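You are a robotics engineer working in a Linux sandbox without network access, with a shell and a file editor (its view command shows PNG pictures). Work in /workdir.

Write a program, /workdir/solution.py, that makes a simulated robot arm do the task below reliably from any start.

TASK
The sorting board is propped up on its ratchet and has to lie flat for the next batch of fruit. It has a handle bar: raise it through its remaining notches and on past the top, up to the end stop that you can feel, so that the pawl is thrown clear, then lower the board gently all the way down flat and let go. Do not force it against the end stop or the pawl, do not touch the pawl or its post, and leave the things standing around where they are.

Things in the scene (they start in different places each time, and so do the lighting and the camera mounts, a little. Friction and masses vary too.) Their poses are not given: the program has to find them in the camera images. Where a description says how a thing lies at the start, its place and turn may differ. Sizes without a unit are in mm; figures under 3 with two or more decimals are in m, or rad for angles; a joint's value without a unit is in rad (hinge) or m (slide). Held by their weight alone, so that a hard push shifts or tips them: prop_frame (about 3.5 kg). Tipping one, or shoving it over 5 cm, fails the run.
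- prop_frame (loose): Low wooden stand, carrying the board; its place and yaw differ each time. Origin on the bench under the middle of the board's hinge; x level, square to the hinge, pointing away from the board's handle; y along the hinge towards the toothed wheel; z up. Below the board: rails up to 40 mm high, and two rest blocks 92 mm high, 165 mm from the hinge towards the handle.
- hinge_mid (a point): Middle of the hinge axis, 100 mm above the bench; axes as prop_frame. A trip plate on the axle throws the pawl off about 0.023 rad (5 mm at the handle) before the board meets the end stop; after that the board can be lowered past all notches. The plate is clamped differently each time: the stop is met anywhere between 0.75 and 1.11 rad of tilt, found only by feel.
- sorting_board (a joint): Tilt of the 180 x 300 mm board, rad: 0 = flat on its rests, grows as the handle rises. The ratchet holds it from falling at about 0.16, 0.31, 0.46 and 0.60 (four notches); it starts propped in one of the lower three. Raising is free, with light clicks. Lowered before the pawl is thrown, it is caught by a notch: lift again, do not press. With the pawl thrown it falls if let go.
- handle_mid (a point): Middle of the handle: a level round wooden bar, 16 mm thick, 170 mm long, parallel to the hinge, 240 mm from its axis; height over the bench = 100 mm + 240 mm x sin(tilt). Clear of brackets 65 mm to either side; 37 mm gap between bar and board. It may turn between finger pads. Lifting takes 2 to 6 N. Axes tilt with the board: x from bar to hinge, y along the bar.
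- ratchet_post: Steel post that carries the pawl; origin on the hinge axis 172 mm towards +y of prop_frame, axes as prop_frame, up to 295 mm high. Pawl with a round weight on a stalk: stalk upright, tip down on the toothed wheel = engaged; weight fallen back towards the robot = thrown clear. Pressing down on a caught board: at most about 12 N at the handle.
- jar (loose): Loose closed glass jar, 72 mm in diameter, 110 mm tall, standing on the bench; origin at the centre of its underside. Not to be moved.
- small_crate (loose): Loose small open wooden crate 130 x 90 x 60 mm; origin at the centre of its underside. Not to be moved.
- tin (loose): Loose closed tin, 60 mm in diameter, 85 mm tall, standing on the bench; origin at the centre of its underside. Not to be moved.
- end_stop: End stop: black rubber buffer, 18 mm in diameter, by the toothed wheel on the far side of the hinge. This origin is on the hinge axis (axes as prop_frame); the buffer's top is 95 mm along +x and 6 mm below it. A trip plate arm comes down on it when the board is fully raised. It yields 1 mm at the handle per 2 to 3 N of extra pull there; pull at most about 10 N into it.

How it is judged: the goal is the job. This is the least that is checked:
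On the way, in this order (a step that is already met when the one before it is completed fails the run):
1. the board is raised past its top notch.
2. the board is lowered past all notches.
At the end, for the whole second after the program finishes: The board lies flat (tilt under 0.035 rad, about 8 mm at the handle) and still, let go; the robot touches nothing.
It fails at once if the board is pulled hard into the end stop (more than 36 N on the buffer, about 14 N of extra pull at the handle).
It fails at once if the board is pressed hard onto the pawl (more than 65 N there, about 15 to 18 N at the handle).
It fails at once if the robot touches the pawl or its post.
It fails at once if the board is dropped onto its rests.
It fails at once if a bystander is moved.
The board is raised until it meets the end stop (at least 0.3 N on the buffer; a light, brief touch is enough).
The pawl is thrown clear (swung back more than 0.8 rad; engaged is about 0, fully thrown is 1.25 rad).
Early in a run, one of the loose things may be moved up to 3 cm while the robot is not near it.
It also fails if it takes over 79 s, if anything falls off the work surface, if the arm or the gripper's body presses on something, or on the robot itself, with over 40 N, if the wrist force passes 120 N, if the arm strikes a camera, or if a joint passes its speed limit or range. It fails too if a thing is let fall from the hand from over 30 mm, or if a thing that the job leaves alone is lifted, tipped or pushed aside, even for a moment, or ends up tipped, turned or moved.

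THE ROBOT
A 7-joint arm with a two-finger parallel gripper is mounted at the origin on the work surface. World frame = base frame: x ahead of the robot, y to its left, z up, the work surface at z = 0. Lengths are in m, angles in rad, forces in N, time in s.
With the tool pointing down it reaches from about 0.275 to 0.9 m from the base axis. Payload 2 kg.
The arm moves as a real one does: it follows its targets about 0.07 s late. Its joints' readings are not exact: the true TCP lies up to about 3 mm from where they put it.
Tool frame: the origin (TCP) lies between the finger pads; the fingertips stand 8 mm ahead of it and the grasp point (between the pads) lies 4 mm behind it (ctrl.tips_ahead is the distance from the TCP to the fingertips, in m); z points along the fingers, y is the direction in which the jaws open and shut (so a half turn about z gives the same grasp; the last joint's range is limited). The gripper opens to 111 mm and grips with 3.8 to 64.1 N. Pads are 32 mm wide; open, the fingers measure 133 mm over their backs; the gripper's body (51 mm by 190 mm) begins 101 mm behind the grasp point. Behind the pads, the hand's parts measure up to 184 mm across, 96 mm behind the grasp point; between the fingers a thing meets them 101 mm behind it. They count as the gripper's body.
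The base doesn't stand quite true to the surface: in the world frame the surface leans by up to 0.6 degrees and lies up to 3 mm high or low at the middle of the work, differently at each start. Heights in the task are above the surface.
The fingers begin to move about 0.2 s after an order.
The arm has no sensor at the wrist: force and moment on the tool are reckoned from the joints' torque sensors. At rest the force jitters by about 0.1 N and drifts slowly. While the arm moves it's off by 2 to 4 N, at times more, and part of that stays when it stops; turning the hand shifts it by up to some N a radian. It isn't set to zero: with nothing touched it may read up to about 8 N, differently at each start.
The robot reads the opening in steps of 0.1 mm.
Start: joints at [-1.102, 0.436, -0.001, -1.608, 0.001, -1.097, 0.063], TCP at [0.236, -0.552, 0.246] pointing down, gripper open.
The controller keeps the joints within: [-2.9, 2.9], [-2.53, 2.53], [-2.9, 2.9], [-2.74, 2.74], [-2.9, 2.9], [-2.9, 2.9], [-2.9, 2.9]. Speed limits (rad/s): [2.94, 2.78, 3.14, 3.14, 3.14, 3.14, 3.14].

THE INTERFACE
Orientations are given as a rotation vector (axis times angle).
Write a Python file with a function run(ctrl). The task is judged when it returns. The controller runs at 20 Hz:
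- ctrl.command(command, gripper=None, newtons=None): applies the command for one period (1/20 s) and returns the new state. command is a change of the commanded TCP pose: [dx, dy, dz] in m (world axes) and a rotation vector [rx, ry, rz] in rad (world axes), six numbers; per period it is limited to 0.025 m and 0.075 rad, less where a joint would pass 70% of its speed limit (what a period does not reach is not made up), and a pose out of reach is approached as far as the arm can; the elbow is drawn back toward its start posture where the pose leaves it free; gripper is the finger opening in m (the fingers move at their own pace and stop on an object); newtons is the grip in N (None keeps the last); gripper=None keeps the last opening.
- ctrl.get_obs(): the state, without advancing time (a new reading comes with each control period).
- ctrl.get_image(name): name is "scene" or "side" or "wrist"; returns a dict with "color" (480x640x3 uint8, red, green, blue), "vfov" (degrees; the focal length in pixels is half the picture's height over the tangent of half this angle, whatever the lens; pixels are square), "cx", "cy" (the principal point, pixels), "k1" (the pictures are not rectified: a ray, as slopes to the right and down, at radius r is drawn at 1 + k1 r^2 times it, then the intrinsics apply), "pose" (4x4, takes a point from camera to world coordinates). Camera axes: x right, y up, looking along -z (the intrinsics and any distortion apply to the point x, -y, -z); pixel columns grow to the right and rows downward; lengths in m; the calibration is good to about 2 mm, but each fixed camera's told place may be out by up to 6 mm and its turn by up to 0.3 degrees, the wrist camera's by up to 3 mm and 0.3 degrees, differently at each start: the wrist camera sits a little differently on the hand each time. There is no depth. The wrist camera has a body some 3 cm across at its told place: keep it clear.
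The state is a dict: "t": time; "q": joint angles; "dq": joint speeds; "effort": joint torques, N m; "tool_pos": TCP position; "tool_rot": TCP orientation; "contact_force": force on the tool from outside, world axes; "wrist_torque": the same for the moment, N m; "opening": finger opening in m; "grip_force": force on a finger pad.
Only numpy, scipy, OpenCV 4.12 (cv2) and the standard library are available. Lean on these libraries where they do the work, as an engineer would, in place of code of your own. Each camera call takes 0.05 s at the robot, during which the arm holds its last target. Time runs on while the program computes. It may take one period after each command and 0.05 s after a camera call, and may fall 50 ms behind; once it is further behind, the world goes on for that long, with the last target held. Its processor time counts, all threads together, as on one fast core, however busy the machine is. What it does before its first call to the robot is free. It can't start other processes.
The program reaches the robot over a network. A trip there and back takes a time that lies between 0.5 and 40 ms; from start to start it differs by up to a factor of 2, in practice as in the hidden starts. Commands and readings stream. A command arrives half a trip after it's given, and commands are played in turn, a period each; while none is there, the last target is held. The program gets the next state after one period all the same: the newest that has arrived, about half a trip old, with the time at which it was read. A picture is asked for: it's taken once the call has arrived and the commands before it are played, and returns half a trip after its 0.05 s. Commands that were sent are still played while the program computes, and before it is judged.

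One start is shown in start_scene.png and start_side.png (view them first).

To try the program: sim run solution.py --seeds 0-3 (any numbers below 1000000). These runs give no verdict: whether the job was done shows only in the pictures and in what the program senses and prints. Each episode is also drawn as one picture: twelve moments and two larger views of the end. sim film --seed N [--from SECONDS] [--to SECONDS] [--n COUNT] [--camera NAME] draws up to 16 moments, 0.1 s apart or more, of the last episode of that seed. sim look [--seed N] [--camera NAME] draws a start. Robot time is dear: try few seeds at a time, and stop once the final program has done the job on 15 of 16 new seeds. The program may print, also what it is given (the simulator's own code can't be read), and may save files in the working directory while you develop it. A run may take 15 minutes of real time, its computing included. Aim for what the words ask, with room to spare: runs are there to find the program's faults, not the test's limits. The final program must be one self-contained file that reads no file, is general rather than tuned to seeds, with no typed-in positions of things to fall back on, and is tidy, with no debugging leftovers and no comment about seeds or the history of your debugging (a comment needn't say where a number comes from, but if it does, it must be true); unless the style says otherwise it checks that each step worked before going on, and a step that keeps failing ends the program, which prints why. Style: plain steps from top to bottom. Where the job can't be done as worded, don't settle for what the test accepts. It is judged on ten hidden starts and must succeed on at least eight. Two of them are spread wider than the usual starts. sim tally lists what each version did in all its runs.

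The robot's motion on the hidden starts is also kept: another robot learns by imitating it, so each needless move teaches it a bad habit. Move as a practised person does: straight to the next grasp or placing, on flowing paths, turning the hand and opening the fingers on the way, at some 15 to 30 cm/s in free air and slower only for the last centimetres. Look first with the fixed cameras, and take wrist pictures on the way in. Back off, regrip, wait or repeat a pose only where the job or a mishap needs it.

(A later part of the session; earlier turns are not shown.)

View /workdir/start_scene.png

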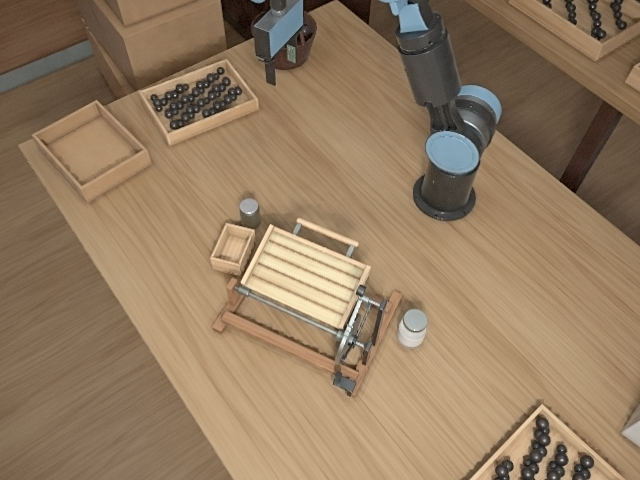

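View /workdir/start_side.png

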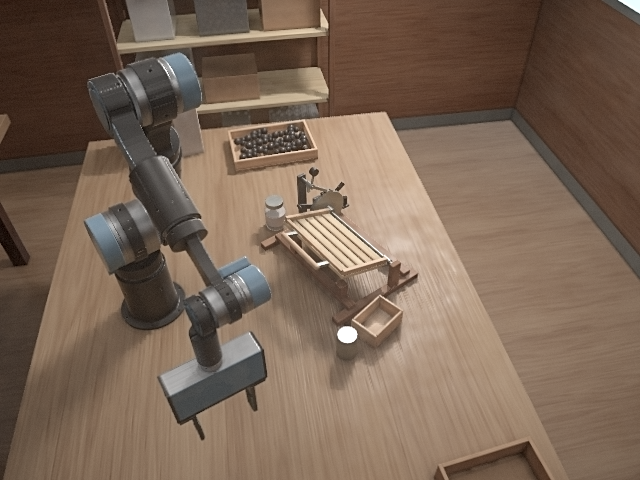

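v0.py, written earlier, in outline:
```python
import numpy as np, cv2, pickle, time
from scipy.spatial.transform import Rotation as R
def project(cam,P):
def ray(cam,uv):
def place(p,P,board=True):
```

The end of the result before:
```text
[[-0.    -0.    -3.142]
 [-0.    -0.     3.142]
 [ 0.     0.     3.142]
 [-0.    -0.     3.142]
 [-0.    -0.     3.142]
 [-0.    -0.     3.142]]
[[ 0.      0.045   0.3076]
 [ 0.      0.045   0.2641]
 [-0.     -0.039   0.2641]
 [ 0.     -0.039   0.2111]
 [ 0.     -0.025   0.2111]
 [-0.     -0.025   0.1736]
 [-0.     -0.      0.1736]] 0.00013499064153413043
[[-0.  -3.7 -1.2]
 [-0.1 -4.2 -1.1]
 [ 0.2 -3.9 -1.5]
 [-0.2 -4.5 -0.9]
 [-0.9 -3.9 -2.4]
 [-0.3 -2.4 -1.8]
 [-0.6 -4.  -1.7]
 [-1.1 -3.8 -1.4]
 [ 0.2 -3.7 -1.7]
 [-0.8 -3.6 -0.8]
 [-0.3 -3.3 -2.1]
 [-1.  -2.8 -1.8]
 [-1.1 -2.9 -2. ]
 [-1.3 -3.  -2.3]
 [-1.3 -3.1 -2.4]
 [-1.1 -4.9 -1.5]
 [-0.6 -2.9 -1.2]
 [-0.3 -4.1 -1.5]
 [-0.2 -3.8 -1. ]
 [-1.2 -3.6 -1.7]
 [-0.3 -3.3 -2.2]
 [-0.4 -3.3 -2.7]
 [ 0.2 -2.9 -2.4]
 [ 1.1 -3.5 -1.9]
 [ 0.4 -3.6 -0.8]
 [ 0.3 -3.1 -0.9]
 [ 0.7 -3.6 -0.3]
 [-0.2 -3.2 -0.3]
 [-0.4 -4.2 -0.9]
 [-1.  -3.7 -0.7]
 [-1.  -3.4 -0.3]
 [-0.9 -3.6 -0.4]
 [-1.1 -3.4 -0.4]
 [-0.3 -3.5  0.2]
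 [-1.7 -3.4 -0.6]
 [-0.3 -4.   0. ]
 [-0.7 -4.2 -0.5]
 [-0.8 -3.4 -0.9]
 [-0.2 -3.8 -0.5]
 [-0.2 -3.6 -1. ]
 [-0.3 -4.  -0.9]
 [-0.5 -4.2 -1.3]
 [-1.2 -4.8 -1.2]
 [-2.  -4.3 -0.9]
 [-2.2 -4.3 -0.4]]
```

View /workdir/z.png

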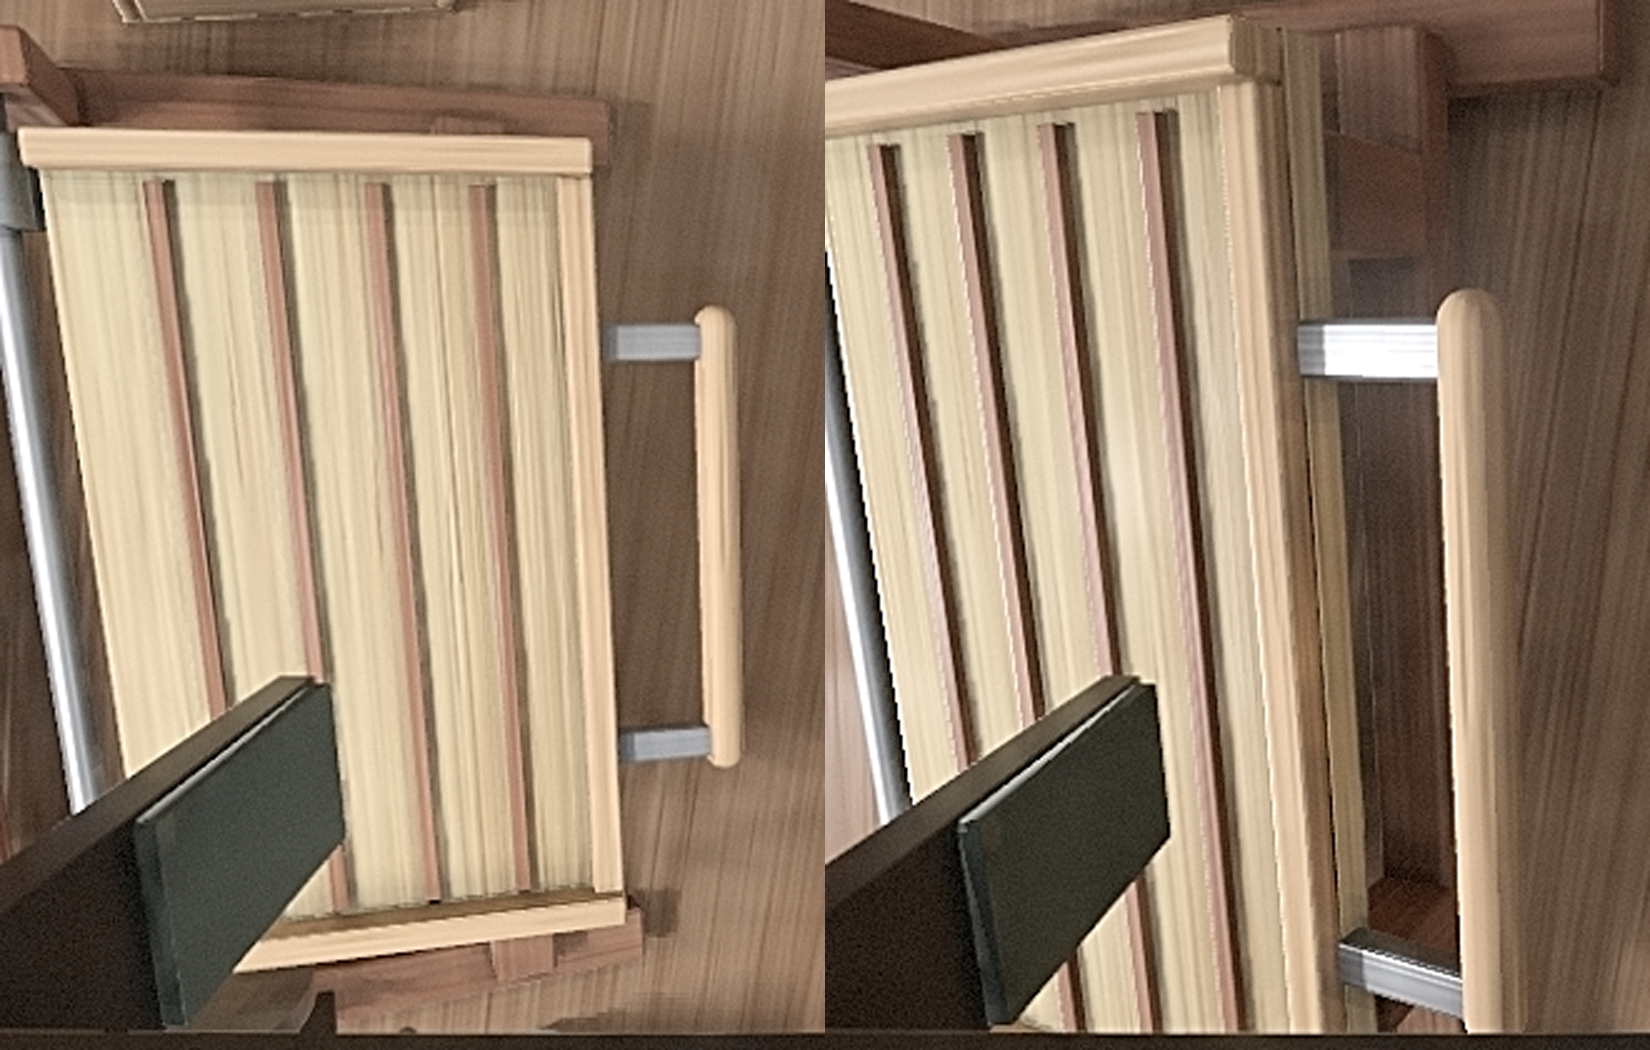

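```bash
cd /workdir; cat > tri.py <<'E'
from v0 import *
from scipy.optimize import least_squares
d=pickle.load(open('data/h698.pkl','rb'));A,B=d['pics'][1],d['pics'][3]
def tri(a,b):
    a=(np.array(a)+.5)/2.5-.5;b=(np.array(b)-[825,0]+.5)/2.5-.5
    r=least_squares(lambda P:np.r_[project(A,P)-a,project(B,P)-b],[.5,-.1,.14]);return r.x,np.abs(r.fun).max()
pts=dict(r4=((481,186),(1146,113)),r3=((374,184),(1047,124)),r2=((266,183),(955,135)),r1=((153,182),(875,146)),rimo=((590,140),(1230,17)),rimi=((590,166),(1233,55)),
 hend=((716,325),(1469,320)),b1=((697,342),(1439,348)),b1b=((608,342),(1312,348)),b2=((708,738),(1461,966)),b2b=((622,743),(1352,943)),rail=((608,103),(1603,-20)))
W={k:tri(*v) for k,v in pts.items()}
ey=W['b2'][0]-W['b1'][0];yaw=np.arctan2(-ey[0],ey[1]);print(yaw,np.linalg.norm(ey),ey)
Rb=R.from_euler('ZY',[yaw,.16]); h=W['hend'][0]; mid=(W['b2'][0]+W['b1'][0])/2
for k,(P,e) in W.items():
    v=Rb.inv().apply(P-h)+[-.24,0,0]; v[1]=Rb.inv().apply(P-mid)[1]; print(k,P.round(4),(v*1e3).round(1),round(e,1))
def chans(im):
    l=np.log(cv2.GaussianBlur(im,(0,0),.7).astype('f4')+6)
    return [np.clip(c*255,0,255).astype('u1') for c in ((l[...,1]-3)/2.6,(l[...,0]-l[...,1])/.5,(l[...,1]-l[...,2])/.6)]
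rows=[[c[:400,:400] for c in chans(d['pics'][3]['color'])]+[c[:400,:400] for c in chans(d['pics'][2]['color'])][1:]]
for s in (8,7):
    e=pickle.load(open(f'data/s{s}.pkl','rb'))
    rows.append([cv2.resize(c[170:370,200:400],None,fx=2,fy=2) for c in chans(e['scene']['color'])]+[cv2.resize(c[150:350,240:440],None,fx=2,fy=2) for c in chans(e['side']['color'])][1:])
cv2.imwrite('z.png',np.vstack([np.hstack(r) for r in rows]))
E
python3 tri.py
```

View /workdir/z.png

```text
0.17541736856527382 0.15578891663272365 [-0.02718599  0.153386   -0.00196074]
r4 [ 0.5692 -0.21    0.1351] [-156.5 -131.     7.9] 2.0
r3 [ 0.6036 -0.2039  0.1283] [-120.9 -131.     6.8] 2.1
r2 [ 0.6372 -0.1974  0.1236] [ -86.3 -130.5    7.6] 2.1
r1 [ 0.6712 -0.1908  0.1175] [ -51.2 -129.9    7.1] 1.9
rimo [ 0.537  -0.231   0.1511] [-193.9 -146.1   18. ] 2.2
rimi [ 0.5358 -0.2234  0.1507] [-193.7 -138.4   17.8] 3.1
hend [ 0.4785 -0.1784  0.1406] [-240.  -84.    0.] 2.1
b1 [ 0.4849 -0.171   0.1402] [-232.4  -77.9    0.8] 2.3
b1b [ 0.518  -0.1648  0.1375] [-198.8  -77.6    3.5] 1.8
b2 [ 0.4577 -0.0176  0.1382] [-232.1   77.9   -1.1] 5.3
b2b [ 0.491  -0.0106  0.1339] [-1.98e+02  7.90e+01  1.00e-01] 3.3
rail [ 0.503  -0.2725  0.0215] [-213.4 -181.  -116.3] 2.2
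```

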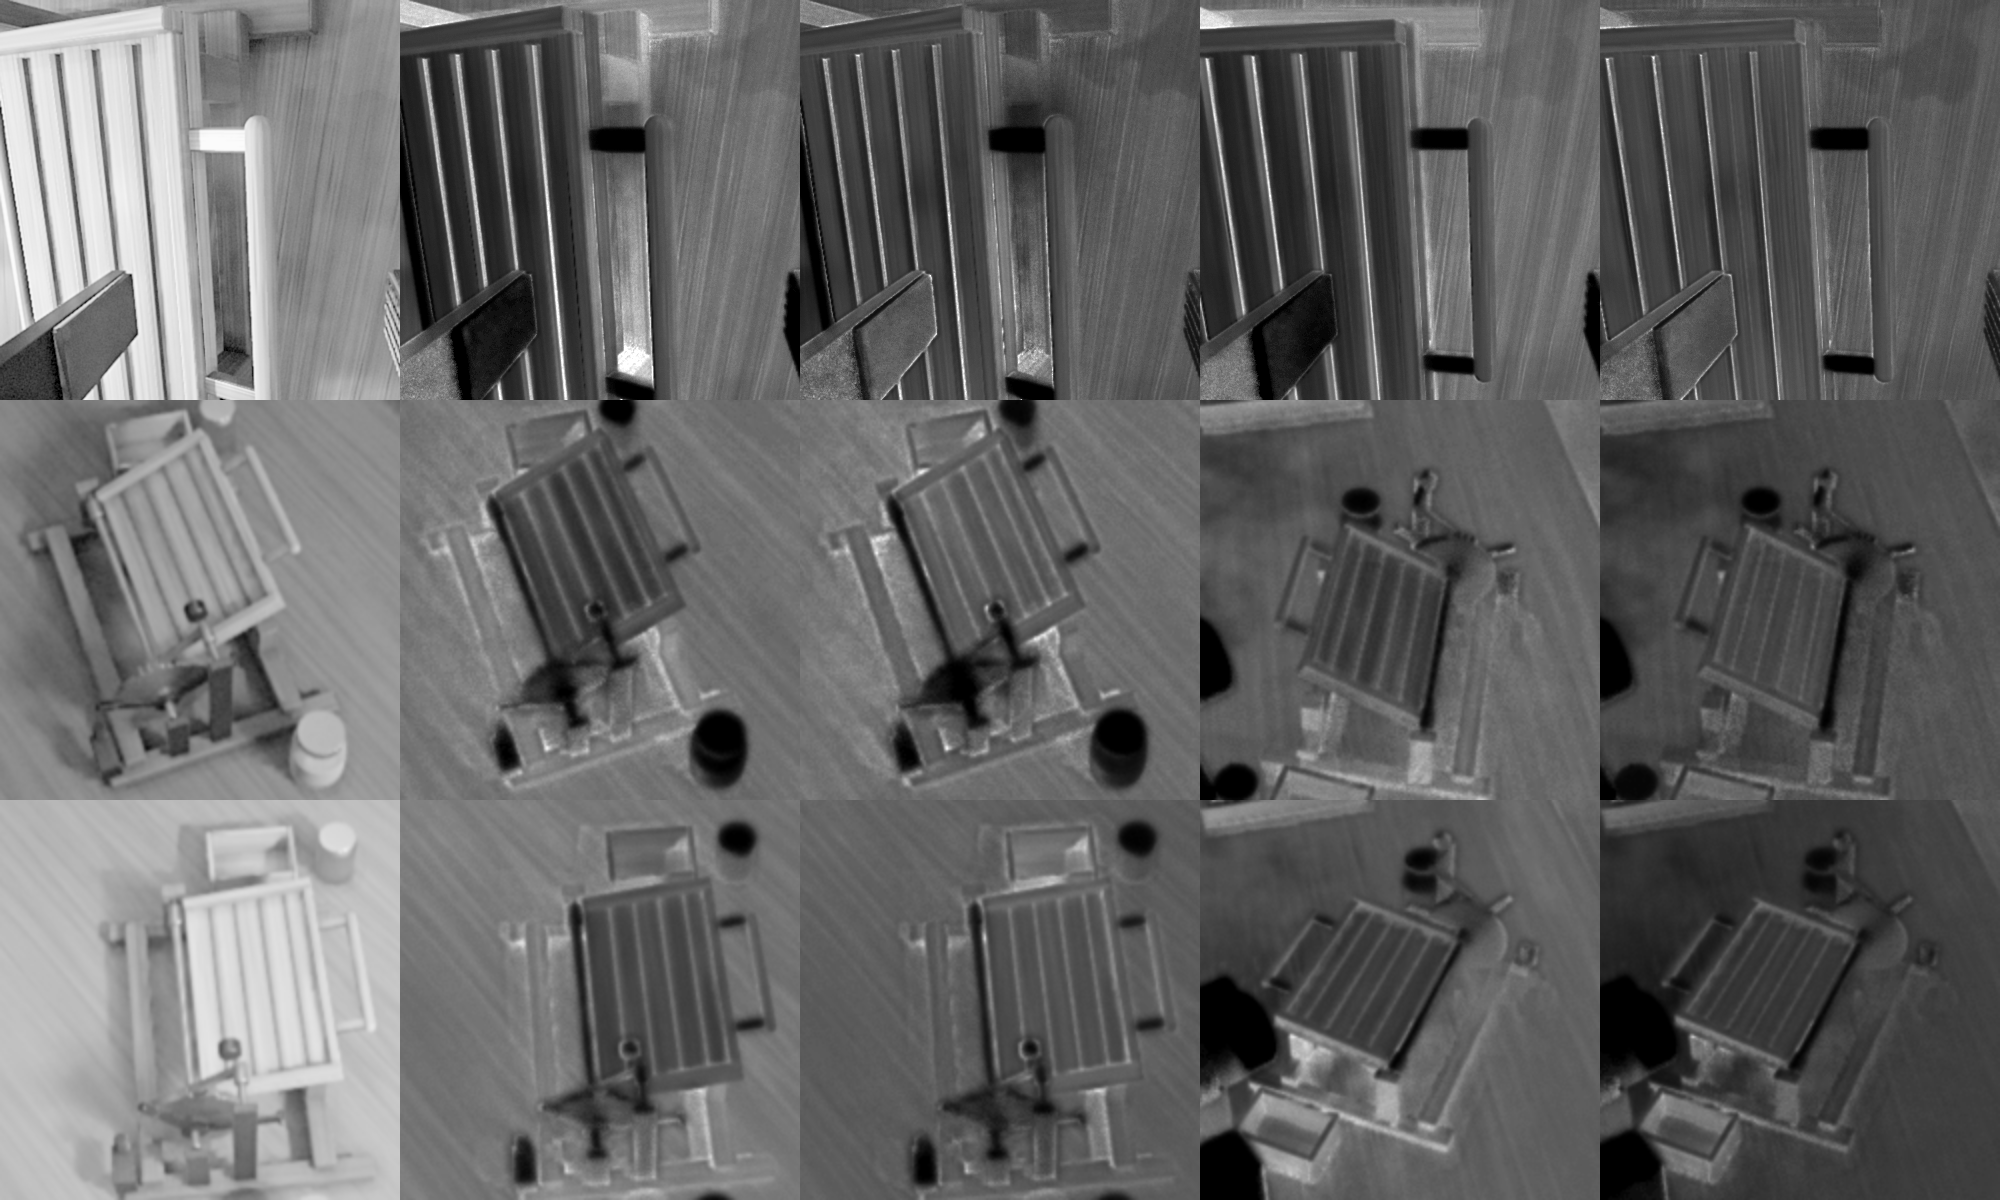

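```bash
cd /workdir; cat > vis.py <<'E'
import cv2
import numpy as np
from scipy.interpolate import CubicHermiteSpline
from scipy.optimize import least_squares
from scipy.spatial.transform import Rotation

# The board. Its pose is (hinge x, hinge y, hinge z, yaw, tilt).
HINGE_HEIGHT = 0.100
HANDLE = np.array([-0.240, 0.0, 0.0])
START_NOTCHES = (0.16, 0.31, 0.46)

# What the cameras look for: straight rods in the board's axes, each standing out in one colour cue.
# (one end, other end, half width, cue), in mm.
BRIGHT, RED, GREY = range(3)
RODS = (
    [((-240, -68, 0), (-240, 68, 0), 8, BRIGHT)]                                   # handle bar
    + [((x, -125, 6), (x, 125, 6), 3, RED) for x in (-51, -86, -121, -156)]        # ribs
    + [((-228, y, 0), (-202, y, 0), 6, GREY) for y in (-78, 78)]                   # brackets
    + [((0, -125, 0), (0, 125, 0), 6, GREY)]                                       # axle
)
CUE_CONTRAST = np.array([0.15, 0.04, 0.10], np.float32)


def split_rods(length=0.045):
    """The rods cut into short pieces: their ends, half widths and cues."""
    pieces = []
    for a, b, half, cue in RODS:
        a, b = np.array(a) / 1000, np.array(b) / 1000
        knots = np.linspace(a, b, 1 + int(np.ceil(np.linalg.norm(b - a) / length)))
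        pieces += [((p, q), half / 1000, cue) for p, q in zip(knots, knots[1:])]
    return map(np.array, zip(*pieces))


PIECE_ENDS, PIECE_HALF, PIECE_CUE = split_rods()


def board_axes(yaw, tilt):
    return Rotation.from_euler("ZY", [yaw, tilt])


def on_board(pose, points):
    """World coordinates of points given in the board's axes."""
    return points @ board_axes(*pose[3:5]).as_matrix().T + pose[:3]


class View:
    """One picture: its camera model and its three colour cues (NaN where the hand is in the way)."""

    def __init__(self, picture, hand=None):
        self.axes, self.eye = picture["pose"][:3, :3], picture["pose"][:3, 3]
        self.focal = picture["color"].shape[0] / 2 / np.tan(np.radians(picture["vfov"]) / 2)
        self.centre, self.k1 = np.array([picture["cx"], picture["cy"]]), picture["k1"]
        logs = cv2.log(cv2.GaussianBlur(picture["color"].astype(np.float32), (0, 0), 0.8) + 6)
        self.cues = cv2.transform(logs, np.float32([[0, 1, 0], [1, -1, 0], [-1, 0, 1]]) / CUE_CONTRAST[:, None])
        for corners in hand or ():
            cv2.fillConvexPoly(self.cues, cv2.convexHull(self.project(corners).astype(np.int32)), (np.nan,) * 3)

    def project(self, points):
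        local = (points - self.eye) @ self.axes
        slope = local[..., :2] * [1, -1] / -local[..., 2:]
        return self.centre + self.focal * slope * (1 + self.k1 * (slope ** 2).sum(-1, keepdims=True))

    def sample(self, pixels):
        flat = pixels.reshape(len(pixels), -1, 2).astype(np.float32)
        values = cv2.remap(self.cues, flat, None, cv2.INTER_LINEAR, borderValue=(np.nan,) * 3)
        return values.reshape(*pixels.shape[:-1], 3)


def search(view, middle, reach, yaws, tilt):
    """Best pose at one tilt with the board's middle within `reach` of `middle`, by template matching
    on the picture as seen from above."""
    cell, rim = 0.004, 42
    offset = np.array([-0.120, 0.0, 0.0])
    height = HINGE_HEIGHT - offset[0] * np.sin(tilt)
    steps = np.arange(-int(reach / cell) - rim, int(reach / cell) + rim + 1) * cell
    grid = np.stack(np.broadcast_arrays(middle[0] + steps, middle[1] + steps[:, None], height), -1)
    top = view.sample(view.project(grid))
    seen = np.isfinite(top).astype(np.float32)
    top = np.nan_to_num(top)
    surround = cv2.GaussianBlur(top, (0, 0), 3) / (cv2.GaussianBlur(seen, (0, 0), 3) + 1e-6)
    ridges = cv2.GaussianBlur(np.tanh(top - surround) * seen, (0, 0), 0.8)

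    best_score, best_pose = -np.inf, None
    for yaw in yaws:
        hinge = np.array([*middle[:2], height]) - board_axes(yaw, tilt).apply(offset)
        rays = on_board([*hinge, yaw, tilt], PIECE_ENDS) - view.eye
        ends = (view.eye + rays * (height - view.eye[2]) / rays[..., 2:])[..., :2]
        template = np.zeros((2 * rim + 1, 2 * rim + 1, 3), np.float32)
        for (a, b), cue in zip(np.rint((ends - middle[:2]) / cell + rim).astype(int), PIECE_CUE):
            weight = 4 if abs(a - b).max() < 0 else 1
            cv2.line(template, a, b, np.eye(3)[cue] * weight)
        scores = cv2.matchTemplate(ridges, template, cv2.TM_CCORR) / template.sum()
        _, score, _, (col, row) = cv2.minMaxLoc(scores)
        if score > best_score:
            best_score, best_pose = score, np.array([*(hinge + [steps[col + rim], steps[row + rim], 0]), yaw, tilt])
    return best_score,best_pose


def match_pieces(view, pose, reach):
    """Looks across each rod piece, up to `reach` m to either side, for the band that it makes.
    Returns the band's pixel, the direction across it, m per pixel and its contrast (NaN if hidden)."""
    world = on_board(pose, PIECE_ENDS)
    a, b = view.project(world).transpose(1, 0, 2)
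    across = (b - a)[:, ::-1] * [1, -1] / np.linalg.norm(b - a, axis=1, keepdims=True)
    scale = -((world.mean(1) - view.eye) @ view.axes[:, 2]) / view.focal
    shifts = np.linspace(-reach, reach, 33)
    blur = np.maximum(0.002, 1.3 * scale)
    taps = np.stack([-PIECE_HALF - blur, -(PIECE_HALF - blur).clip(0), (PIECE_HALF - blur).clip(0), PIECE_HALF + blur], 1)
    offsets = (shifts[:, None] + taps[:, None]) / scale[:, None, None]
    along = np.linspace(a, b, 8, axis=1)
    pixels = along[:, None, None] + offsets[..., None, None] * across[:, None, None, None]
    values = view.sample(pixels)[np.arange(len(a)), ..., PIECE_CUE].mean(-1)
    left, right = values[..., 1] - values[..., 0], values[..., 2] - values[..., 3]
    band = (left + right) / 2 - abs(left - right) / 4
    peak = np.nan_to_num(band).argmax(1)
    contrast = np.where(np.isfinite(band).all(1), band[np.arange(len(a)), peak], np.nan)
    return (a + b) / 2 + across * (shifts[peak] / scale)[:, None], across, scale, contrast


def refine(views, pose, camera_error):
    """Fits the pose to the rods in the views, each camera's place being uncertain by `camera_error`.
    Returns the pose and the share of the visible rod pieces that agree with it."""
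    notch = min(START_NOTCHES, key=lambda n: abs(n - pose[4]))
    middles = PIECE_ENDS.mean(1)

    def misses(x):
        world = on_board(x, middles)
        return np.concatenate([((view.project(world + shift) - found) * across).sum(1) * scale
                               for view, shift, (found, across, scale, _) in zip(views, x[5:].reshape(-1, 3), matches)])

    def residuals(x):
        return np.r_[np.nan_to_num(contrast).clip(0, 1) * np.arcsinh(misses(x) / 0.001),
                     (x[2] - HINGE_HEIGHT) / 0.002, (x[4] - notch) / 0.01, x[5:] / camera_error, (x[:2] - pose[:2]) / 0.05]

    x = np.r_[pose, np.zeros(3 * len(views))]
    for reach in (0.015, 0.008, 0.004):
        matches = [match_pieces(view, x[:5] + [*shift, 0, 0], reach) for view, shift in zip(views, x[5:].reshape(-1, 3))]
        contrast = np.concatenate([match[3] for match in matches])
        x = least_squares(residuals, x, x_scale=0.01, ftol=1e-2, max_nfev=8).x
    agree = (abs(misses(x)) < 0.002) & (contrast > 0.3)
    global DBG; DBG=(matches,misses(x),x)
    return x[:5], agree.sum() / max(np.isfinite(contrast).sum(), 1)


def hand_outline(state):
    """Corners of boxes round the fingers and the gripper's body, in the world."""
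    half = state["opening"] / 2 + 0.015
    boxes = [((-0.019, 0.019), (-half, half), (-0.105, 0.011)), ((-0.03, 0.029), (-0.09, 0.11), (-0.12, -0.103))]
    axes = Rotation.from_rotvec(state["tool_rot"])
    return [axes.apply(np.stack(np.meshgrid(*box), -1).reshape(-1, 3)) + state["tool_pos"] for box in boxes]
E
cat > tv.py <<'E'
from vis import *
import vis,pickle,time
cv2.setNumThreads(1)
def draw(pic,pose,z=2):
    v=View(pic);im=cv2.resize(pic['color'][...,::-1],None,fx=z,fy=z,interpolation=cv2.INTER_CUBIC)
    for a,b in v.project(on_board(pose,PIECE_ENDS))*z+(z-1)/2: cv2.line(im,(a*16).astype(int),(b*16).astype(int),(255,0,0),1,16,4)
    return im
if __name__=='__main__':
  tiles=[]
  for s in range(12):
    d=pickle.load(open(f'data/s{s}.pkl','rb'));t0=time.time()
    V=[View(d['scene']),View(d['side'])]
    c=[search(V[0],[.55,0],.32,np.arange(-1.2,1.21,.08),t) for t in START_NOTCHES];t1=time.time()
    r=[(*refine(V,p,.005),vis.DBG[2]) for _,p in c];b=max(r,key=lambda r:r[1])
    print(s,round(t1-t0,2),round(time.time()-t1,2),[round(x[0],2) for x in c],[(round(float(x[1]),2),round(float(x[0][4]),2)) for x in r],b[0].round(3),(b[2][5:]*1e3).round(0))
    tiles.append(draw(d['scene'],b[0]+[*b[2][5:8],0,0])[350:760,400:850])
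  cv2.imwrite('z.png',np.vstack([np.hstack(tiles[i:i+4]) for i in (0,4,8)]))
  d=pickle.load(open('data/h698.pkl','rb'))
  for pic in d['pics']:
    t0=time.time();v=View(pic);p=np.array(d['p'])
    sc,q=search(v,on_board(p,np.array([-.12,0,0])),.05,p[3]+np.arange(-.16,.17,.08),p[4]);t1=time.time()
    q2,a=refine([v],q,.002);print(round(t1-t0,3),round(time.time()-t1,3),round(sc,2),q.round(3),q2.round(4),round(a,2),on_board(q2,HANDLE).round(4));print((vis.DBG[1]*1e3).round(1)[np.isfinite(vis.DBG[0][0][3])])
E
OMP_NUM_THREADS=1 python3 tv.py
```

View /workdir/z.png

```text
0 0.83 0.09 [0.47, 0.5, 0.56] [(0.36, 0.17), (0.65, 0.37), (0.9, 0.46)] [ 0.666 -0.033  0.101  0.062  0.457] [ 1.  0.  4. -1. -0.  1.]
1 0.78 0.08 [0.68, 0.54, 0.43] [(0.86, 0.16), (0.72, 0.28), (0.58, 0.49)] [ 0.696 -0.056  0.099  0.171  0.157] [ 5.  1. -2. -5. -1. -2.]
2 0.77 0.08 [0.43, 0.54, 0.56] [(0.69, 0.18), (0.86, 0.31), (0.71, 0.41)] [ 0.663 -0.014  0.101  0.112  0.306] [-5.  0.  1.  5. -0.  4.]
3 0.71 0.08 [0.63, 0.51, 0.43] [(0.93, 0.15), (0.75, 0.25), (0.57, 0.48)] [ 0.714 -0.103  0.1    0.163  0.152] [ 0.  1. -1. -0. -1.  2.]
4 0.76 0.06 [0.46, 0.49, 0.49] [(0.65, 0.17), (0.86, 0.32), (0.85, 0.44)] [ 0.631 -0.018  0.101 -0.207  0.322] [-2. -0.  5.  2.  0.  0.]
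5 0.86 0.09 [0.57, 0.42, 0.27] [(0.88, 0.16), (0.42, 0.33), (0.53, 0.46)] [0.654 0.161 0.1   0.365 0.157] [ 2. -3. -1. -2.  3.  3.]
6 0.75 0.08 [0.47, 0.42, 0.49] [(0.35, 0.16), (0.46, 0.35), (0.81, 0.46)] [0.71  0.029 0.101 0.071 0.46 ] [ 1. -2. -2. -1.  2.  6.]
7 0.8 0.08 [0.52, 0.44, 0.38] [(0.79, 0.17), (0.71, 0.3), (0.4, 0.45)] [ 0.605 -0.015  0.1   -0.573  0.166] [-2. -3.  3.  2.  3. -4.]
8 0.82 0.1 [0.5, 0.59, 0.6] [(0.61, 0.16), (0.65, 0.33), (0.81, 0.47)] [ 0.642 -0.096  0.1   -0.309  0.468] [ 5.  2.  3. -5. -2. -1.]
9 0.76 0.07 [0.45, 0.64, 0.57] [(0.65, 0.22), (0.85, 0.31), (0.61, 0.48)] [0.647 0.051 0.099 0.634 0.312] [ 3. -1. -6. -3.  1. -1.]
10 0.74 0.07 [0.45, 0.51, 0.5] [(0.71, 0.17), (0.88, 0.33), (0.75, 0.44)] [ 0.659  0.027  0.1   -0.19   0.326] [ 1. -2.  1. -1.  2.  1.]
11 0.76 0.12 [0.61, 0.58, 0.55] [(0.99, 0.17), (0.92, 0.3), (0.54, 0.43)] [ 0.678 -0.056  0.1   -0.221  0.174] [-0. -1. -2.  0.  2.  3.]
0.033 0.031 0.47 [ 0.699 -0.067  0.1    0.18   0.16 ] [ 0.6952 -0.0512  0.0988  0.1782  0.1599] 0.75 [ 0.462  -0.0932  0.137 ]
[ 0.   0.3  0.3 -0.5 -0.3 -0.5  4.   4.  -1.3 -1.5 -1.  -0.8 -4.   1.2
 -1.5  1.  -1.3 -1.5  1.   1.   1.  -0.   1.   0.7 -1.8  0.5  0.3  4.
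 -0.1  4.   4.   4.   4.  -0.8 -0.  -0.5]
0.035 0.029 0.58 [ 0.695 -0.051  0.1    0.18   0.16 ] [ 0.6953 -0.0505  0.1005  0.1822  0.1536] 0.85 [ 0.462  -0.0935  0.1372]
[ 0.7  0.5  0.5  0.3  0.2 -0.3 -0.5 -0.2  0.9 -3.8 -0.1 -0.3  0.   0.3
 -3.9 -2.8  0.2 -0.  -0.2 -0.2 -0.1  0.2  0.2 -0.3 -0.5 -0.7 -0.9 -0.8
  0.6 -4.2  0.5  0.6  2.6]
0.031 0.025 0.46 [ 0.695 -0.047  0.1    0.18   0.16 ] [ 0.6949 -0.0447  0.0983  0.1788  0.1591] 0.86 [ 0.4617 -0.0868  0.1363]
[ 0.8  0.6  0.7 -0.5  0.2 -0.   0.   3.6  3.4 -0.1 -0.3 -0.2 -0.4 -3.1
 -0.8 -0.6 -0.8 -0.7  0.6  1.6 -1.3  1.4  1.2 -1.  -1.2  0.9  0.7  5.1
 -0.2]
0.028 0.029 0.37 [ 0.695 -0.043  0.1    0.18   0.16 ] [ 0.6969 -0.0521  0.0994  0.1827  0.155 ] 0.79 [ 0.4637 -0.0951  0.1364]
[ 2.1  2.3  0.3  2.   0.1  0.1  0.1  0.1  0.3 -2.9 -0.1 -0.1 -0.1 -0.1
  3.1 -0.1 -0.  -0.3 -0.3 -0.  -0.3 -0.3 -0.4 -0.4 -0.4 -0.4 -0.4 -0.4
  0.5 -3.7  0.5  0.7 -0. ]
0.028 0.022 0.48 [ 0.699 -0.055  0.1    0.18   0.16 ] [ 0.6995 -0.0513  0.0994  0.1872  0.1494] 0.92 [ 0.4663 -0.0955  0.1351]
[ 1.   1.   0.8  1.  -0.2 -0.2 -0.3 -0.3  3.5 -0.  -0.  -0.3 -0.3 -0.3
 -0.3 -0.  -0.3 -0.3 -0.3 -0.3 -0.3 -0.  -0.5 -0.5 -0.5 -0.3 -0.3 -0.3
  0.5 -3.8  1.3  1.5  1.   1.   1.  -4. ]
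```

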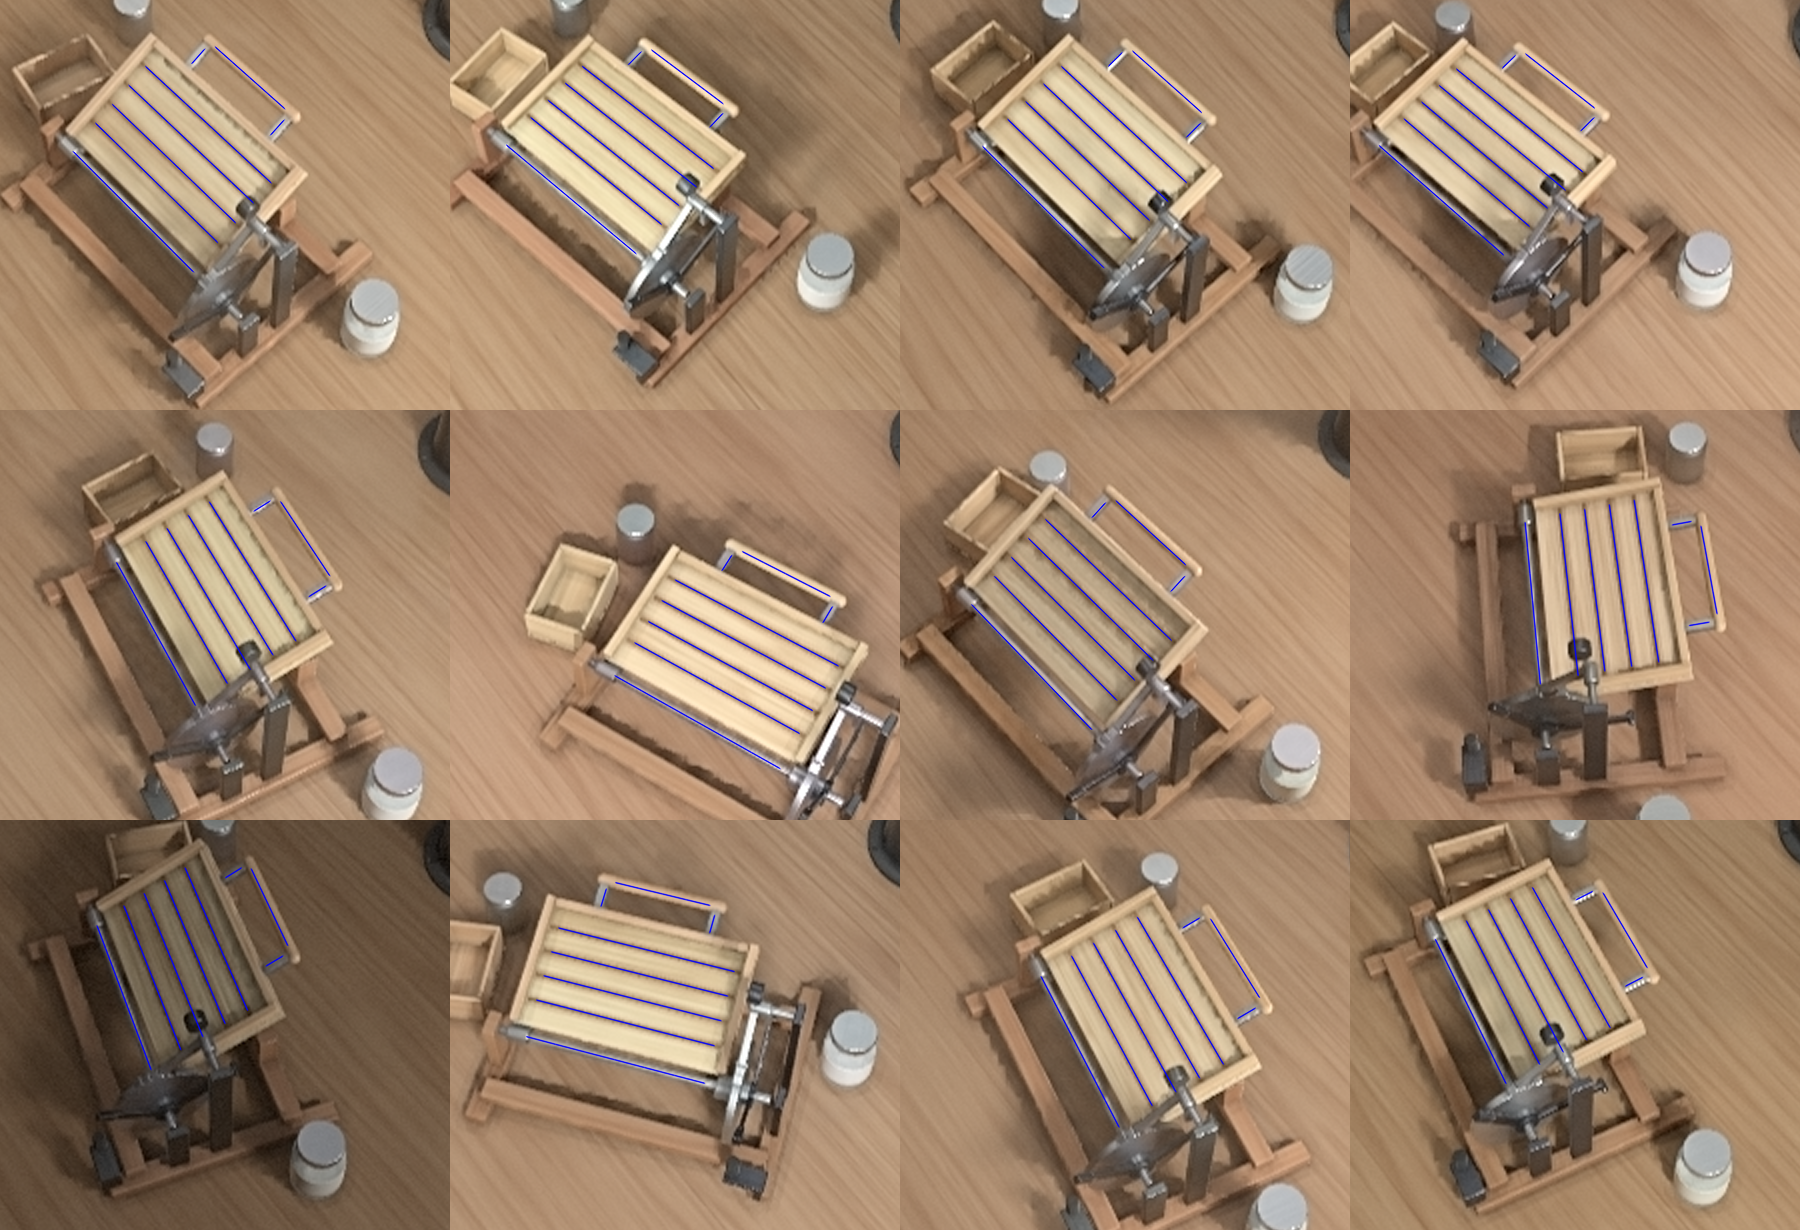

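```bash
cd /workdir; cat > tv2.py <<'E'
from vis import *
import vis,pickle
rows=[];P={}
xs=np.arange(-.27,.12,.001);ys=np.arange(-.23,.28,.001)
acc={}
for s in range(12):
    d=pickle.load(open(f'data/s{s}.pkl','rb'));V=[View(d['scene']),View(d['side'])]
    c=[search(V[0],[.55,0],.32,np.arange(-1.2,1.21,.08),t) for t in START_NOTCHES]
    r=[(*refine(V,p,.005),vis.DBG[2]) for _,p in c];b=max(r,key=lambda r:r[1]);P[s]=([p for _,p in c],b[2])
    for i,v in enumerate(V):
        p=b[0]+[*b[2][5+3*i:8+3*i],0,0]
        for k,(pp,z) in enumerate(((p,.018),(np.r_[p[:4],0],-.07))):
            G=np.stack(np.broadcast_arrays(xs,ys[:,None],z),-1);im=v.sample(v.project(on_board(pp,G)));acc.setdefault((i,k),[]).append(im-np.nanmedian(im,(0,1)))
pickle.dump(P,open('P1.pkl','wb'))
for i in range(2):
    rows.append(np.hstack([np.clip(np.nanmean(acc[i,k],0)[...,c]*28+128,0,255) for k,c in ((0,0),(0,1),(0,2),(1,0),(1,1))]))
cv2.imwrite('z.png',np.vstack(rows).astype('u1'))
E
python3 tv2.py
```

View /workdir/z.png

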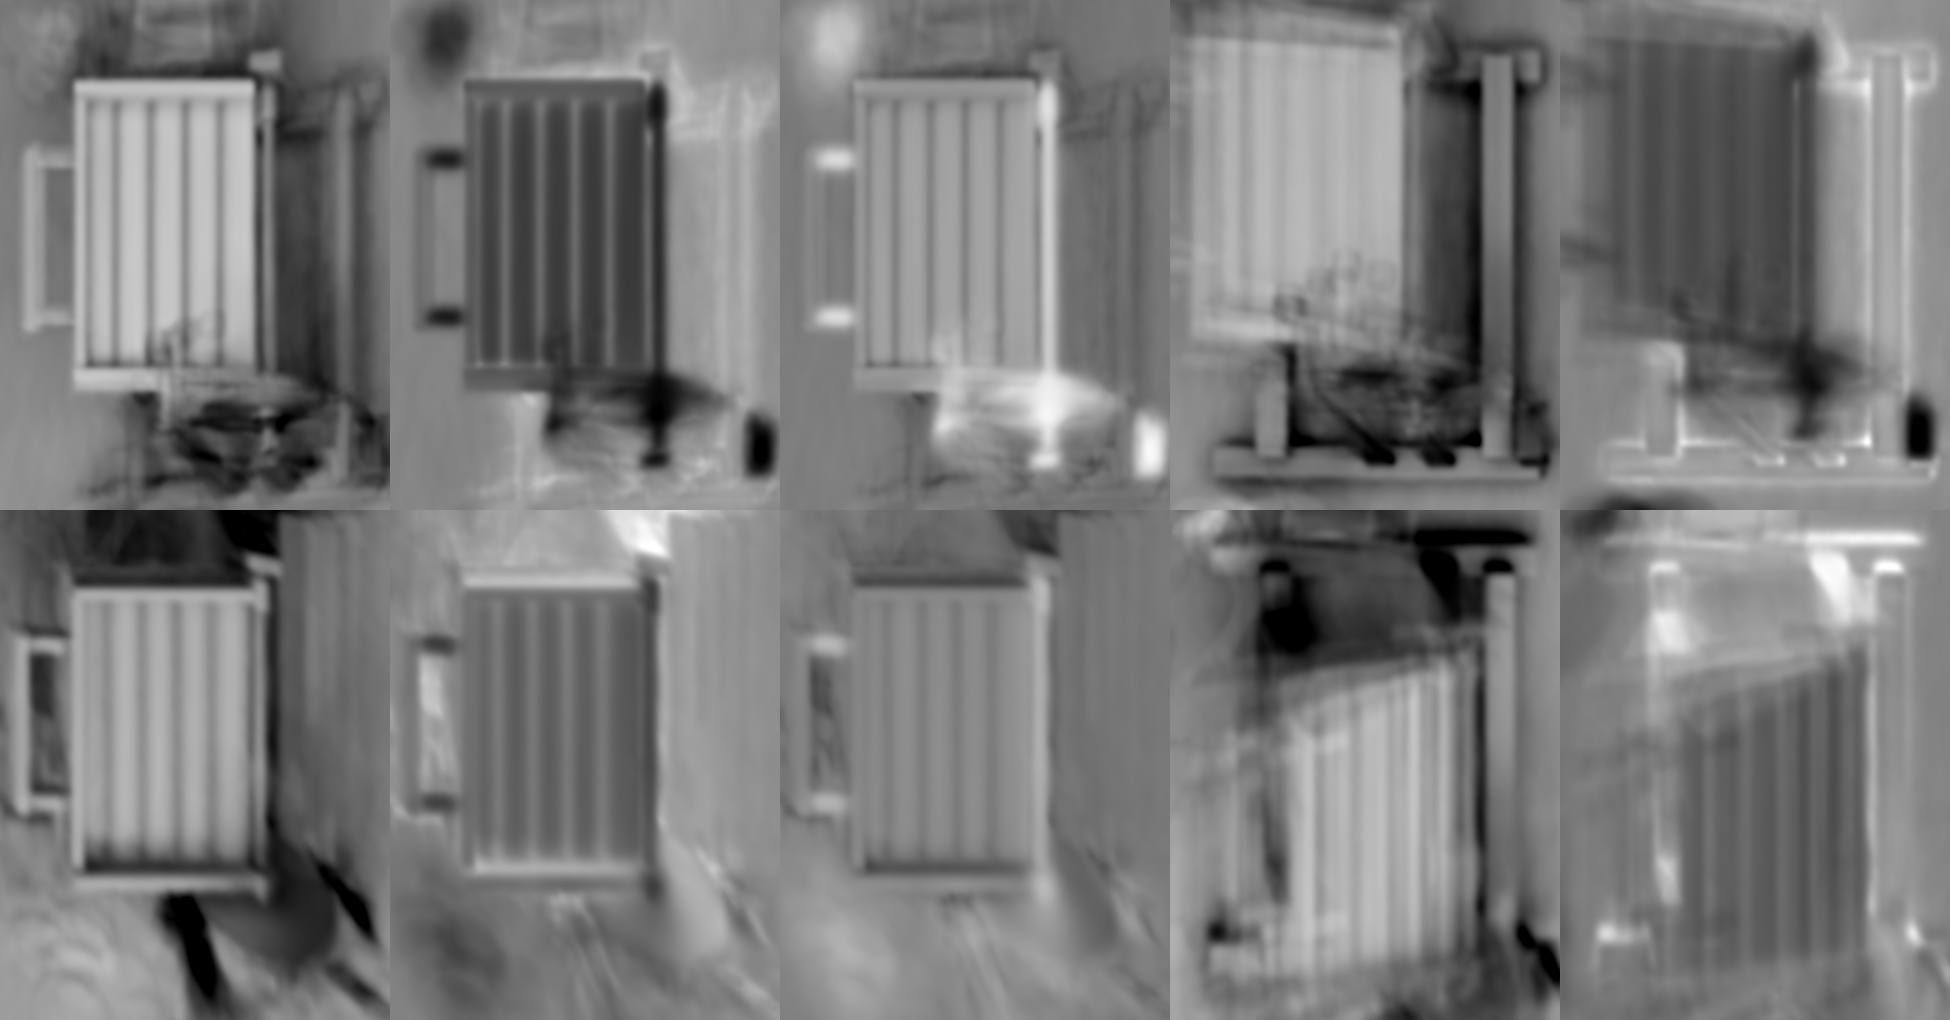

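```bash
cd /workdir; python3 - <<'E'
s=open('vis.py').read()
s=s.replace("    + [((-228","    + [((-190, y, 18), (-20, y, 18), 5, BRIGHT) for y in (-144, 144)]              # side rims\n    + [((-228")
s=s.replace("(x[4] - notch) / 0.01","(x[4] - notch) / 0.004")
s=s.replace("""            weight = 4 if abs(a - b).max() < 0 else 1
            cv2.line(template, a, b, np.eye(3)[cue] * weight)""","""            cv2.line(template, a, b, np.eye(3)[cue])""")
open('vis.py','w').write(s)
E
OMP_NUM_THREADS=1 python3 tv.py
```

```text
0 1.01 0.15 [0.4, 0.47, 0.56] [(0.32, 0.16), (0.5, 0.32), (0.84, 0.46)] [ 0.665 -0.033  0.101  0.061  0.46 ] [ 1.  3.  2. -1. -3.  3.]
1 1.11 0.13 [0.68, 0.57, 0.44] [(0.89, 0.16), (0.57, 0.3), (0.43, 0.46)] [ 0.696 -0.057  0.099  0.17   0.161] [ 4.  3. -3. -4. -3. -2.]
2 1.05 0.12 [0.47, 0.56, 0.57] [(0.56, 0.17), (0.82, 0.31), (0.53, 0.45)] [ 0.663 -0.016  0.101  0.112  0.309] [-5.  4.  0.  6. -4.  5.]
3 1.08 0.13 [0.63, 0.54, 0.46] [(0.86, 0.16), (0.43, 0.3), (0.48, 0.46)] [ 0.714 -0.101  0.1    0.164  0.157] [-0.  1.  1.  0. -1. -2.]
4 1.05 0.11 [0.4, 0.48, 0.5] [(0.6, 0.16), (0.86, 0.31), (0.65, 0.45)] [ 0.631 -0.017  0.101 -0.207  0.313] [-2. -1.  5.  2.  1. -2.]
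5 1.05 0.13 [0.57, 0.41, 0.28] [(0.88, 0.16), (0.4, 0.31), (0.31, 0.46)] [0.654 0.158 0.101 0.365 0.159] [ 3. -1.  0. -3.  1.  7.]
6 1.09 0.15 [0.43, 0.44, 0.52] [(0.31, 0.16), (0.38, 0.32), (0.84, 0.46)] [0.71  0.028 0.1   0.071 0.46 ] [ 1. -3. -6. -1.  3.  7.]
7 1.0 0.13 [0.53, 0.44, 0.33] [(0.8, 0.16), (0.66, 0.3), (0.33, 0.46)] [ 0.605 -0.018  0.1   -0.574  0.162] [-1.  0.  1.  2. -0.  1.]
8 1.13 0.14 [0.43, 0.5, 0.57] [(0.52, 0.16), (0.58, 0.32), (0.77, 0.46)] [ 0.644 -0.091  0.1   -0.308  0.463] [ 6.  4.  4. -6. -4. -3.]
9 1.06 0.13 [0.46, 0.61, 0.56] [(0.51, 0.17), (0.86, 0.31), (0.57, 0.45)] [0.648 0.051 0.1   0.634 0.31 ] [ 4.  1. -1. -4. -1.  0.]
10 1.03 0.13 [0.44, 0.53, 0.51] [(0.64, 0.16), (0.85, 0.31), (0.58, 0.45)] [ 0.658  0.026  0.1   -0.19   0.315] [ 1. -2. -0. -1.  2.  1.]
11 1.02 0.13 [0.62, 0.59, 0.53] [(0.92, 0.16), (0.8, 0.3), (0.45, 0.45)] [ 0.678 -0.055  0.1   -0.221  0.161] [-1. -3. -3.  1.  3.  3.]
0.031 0.029 0.45 [ 0.695 -0.051  0.1    0.18   0.16 ] [ 0.6948 -0.0493  0.0992  0.1842  0.1592] 0.66 [ 0.4619 -0.0927  0.1372]
[-0.   0.2  0.2 -0.3 -1.5 -1.5 -1.   3.  -1.2 -1.  -2.   1.2  4.   1.2
 -1.8  1.7 -2.  -2.3  0.5  0.7  1.2  4.   0.2  0.2 -2.3  0.5  0.2  2.7
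  0.  -0.2 -0.2 -0.2 -2.3  1.   4.   2.8  3.   3.3 -0.7 -0.2  1.8]
0.027 0.025 0.61 [ 0.695 -0.047  0.1    0.18   0.16 ] [ 0.6949 -0.0486  0.1005  0.1821  0.1591] 0.85 [ 0.4618 -0.0915  0.1385]
[ 1.1  0.8  0.8  0.8  0.  -0.2 -0.5 -0.2  0.6  0.6 -0.2 -0.2  0.   0.3
 -3.9 -2.7  0.   0.  -0.2 -0.2 -0.2  0.3  0.  -0.2 -0.4 -0.7 -0.9 -0.7
  0.2  0.2  0.2 -0.3 -0.2  0.  -0.2 -0.2  2.7 -2.5  0.3  0.3  2.3]
0.023 0.03 0.43 [ 0.695 -0.047  0.1    0.18   0.16 ] [ 0.6957 -0.0513  0.0986  0.1791  0.1606] 0.78 [ 0.4626 -0.0935  0.1369]
[ 0.1  0.8  1.1 -0.2  0.1  0.1  0.   3.   3.  -0.1 -0.1 -0.4 -0.4 -0.2
 -0.7 -0.6 -0.6 -0.6  0.9  1.1 -1.2  1.5  1.2 -1.1 -1.1  0.9  0.9  0.
  0.  -0.3 -3.4 -3.5  4.5  4.4  1.7 -3.5]
0.023 0.028 0.36 [ 0.695 -0.047  0.1    0.18   0.16 ] [ 0.6958 -0.0518  0.0997  0.1835  0.1589] 0.79 [ 0.4628 -0.095   0.1377]
[ 2.3  2.3  0.6  2.1 -0.1  0.2  0.2  0.2  0.1 -2.1 -0.  -0.  -0.1 -0.1
  3.9 -0.1 -0.2 -0.3 -0.3 -0.3 -0.  -0.3 -0.5 -0.5 -0.5 -0.5 -0.5 -0.5
 -0.  -0.  -0.3  0.9 -0.3  0.8 -3.9  0.9  0.9  0.3]
0.031 0.028 0.48 [ 0.699 -0.051  0.1    0.18   0.16 ] [ 0.6935 -0.0514  0.1014  0.1874  0.1595] 0.81 [ 0.4607 -0.0955  0.1395]
[ 2.6  2.4  2.5  2.5 -0.4 -0.4 -0.3 -0.2  0.3 -0.1 -0.2 -0.4 -0.3 -0.3
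 -0.4 -0.1 -0.4 -0.4 -0.3 -0.3 -0.2 -0.1 -0.2 -0.1 -0.3 -0.3 -0.2 -0.1
 -0.2  0.1  0.5 -3.3 -0.5 -0.4  1.6 -3.4  1.4  1.7  1.2  1.3  1.6 -3.6]
```

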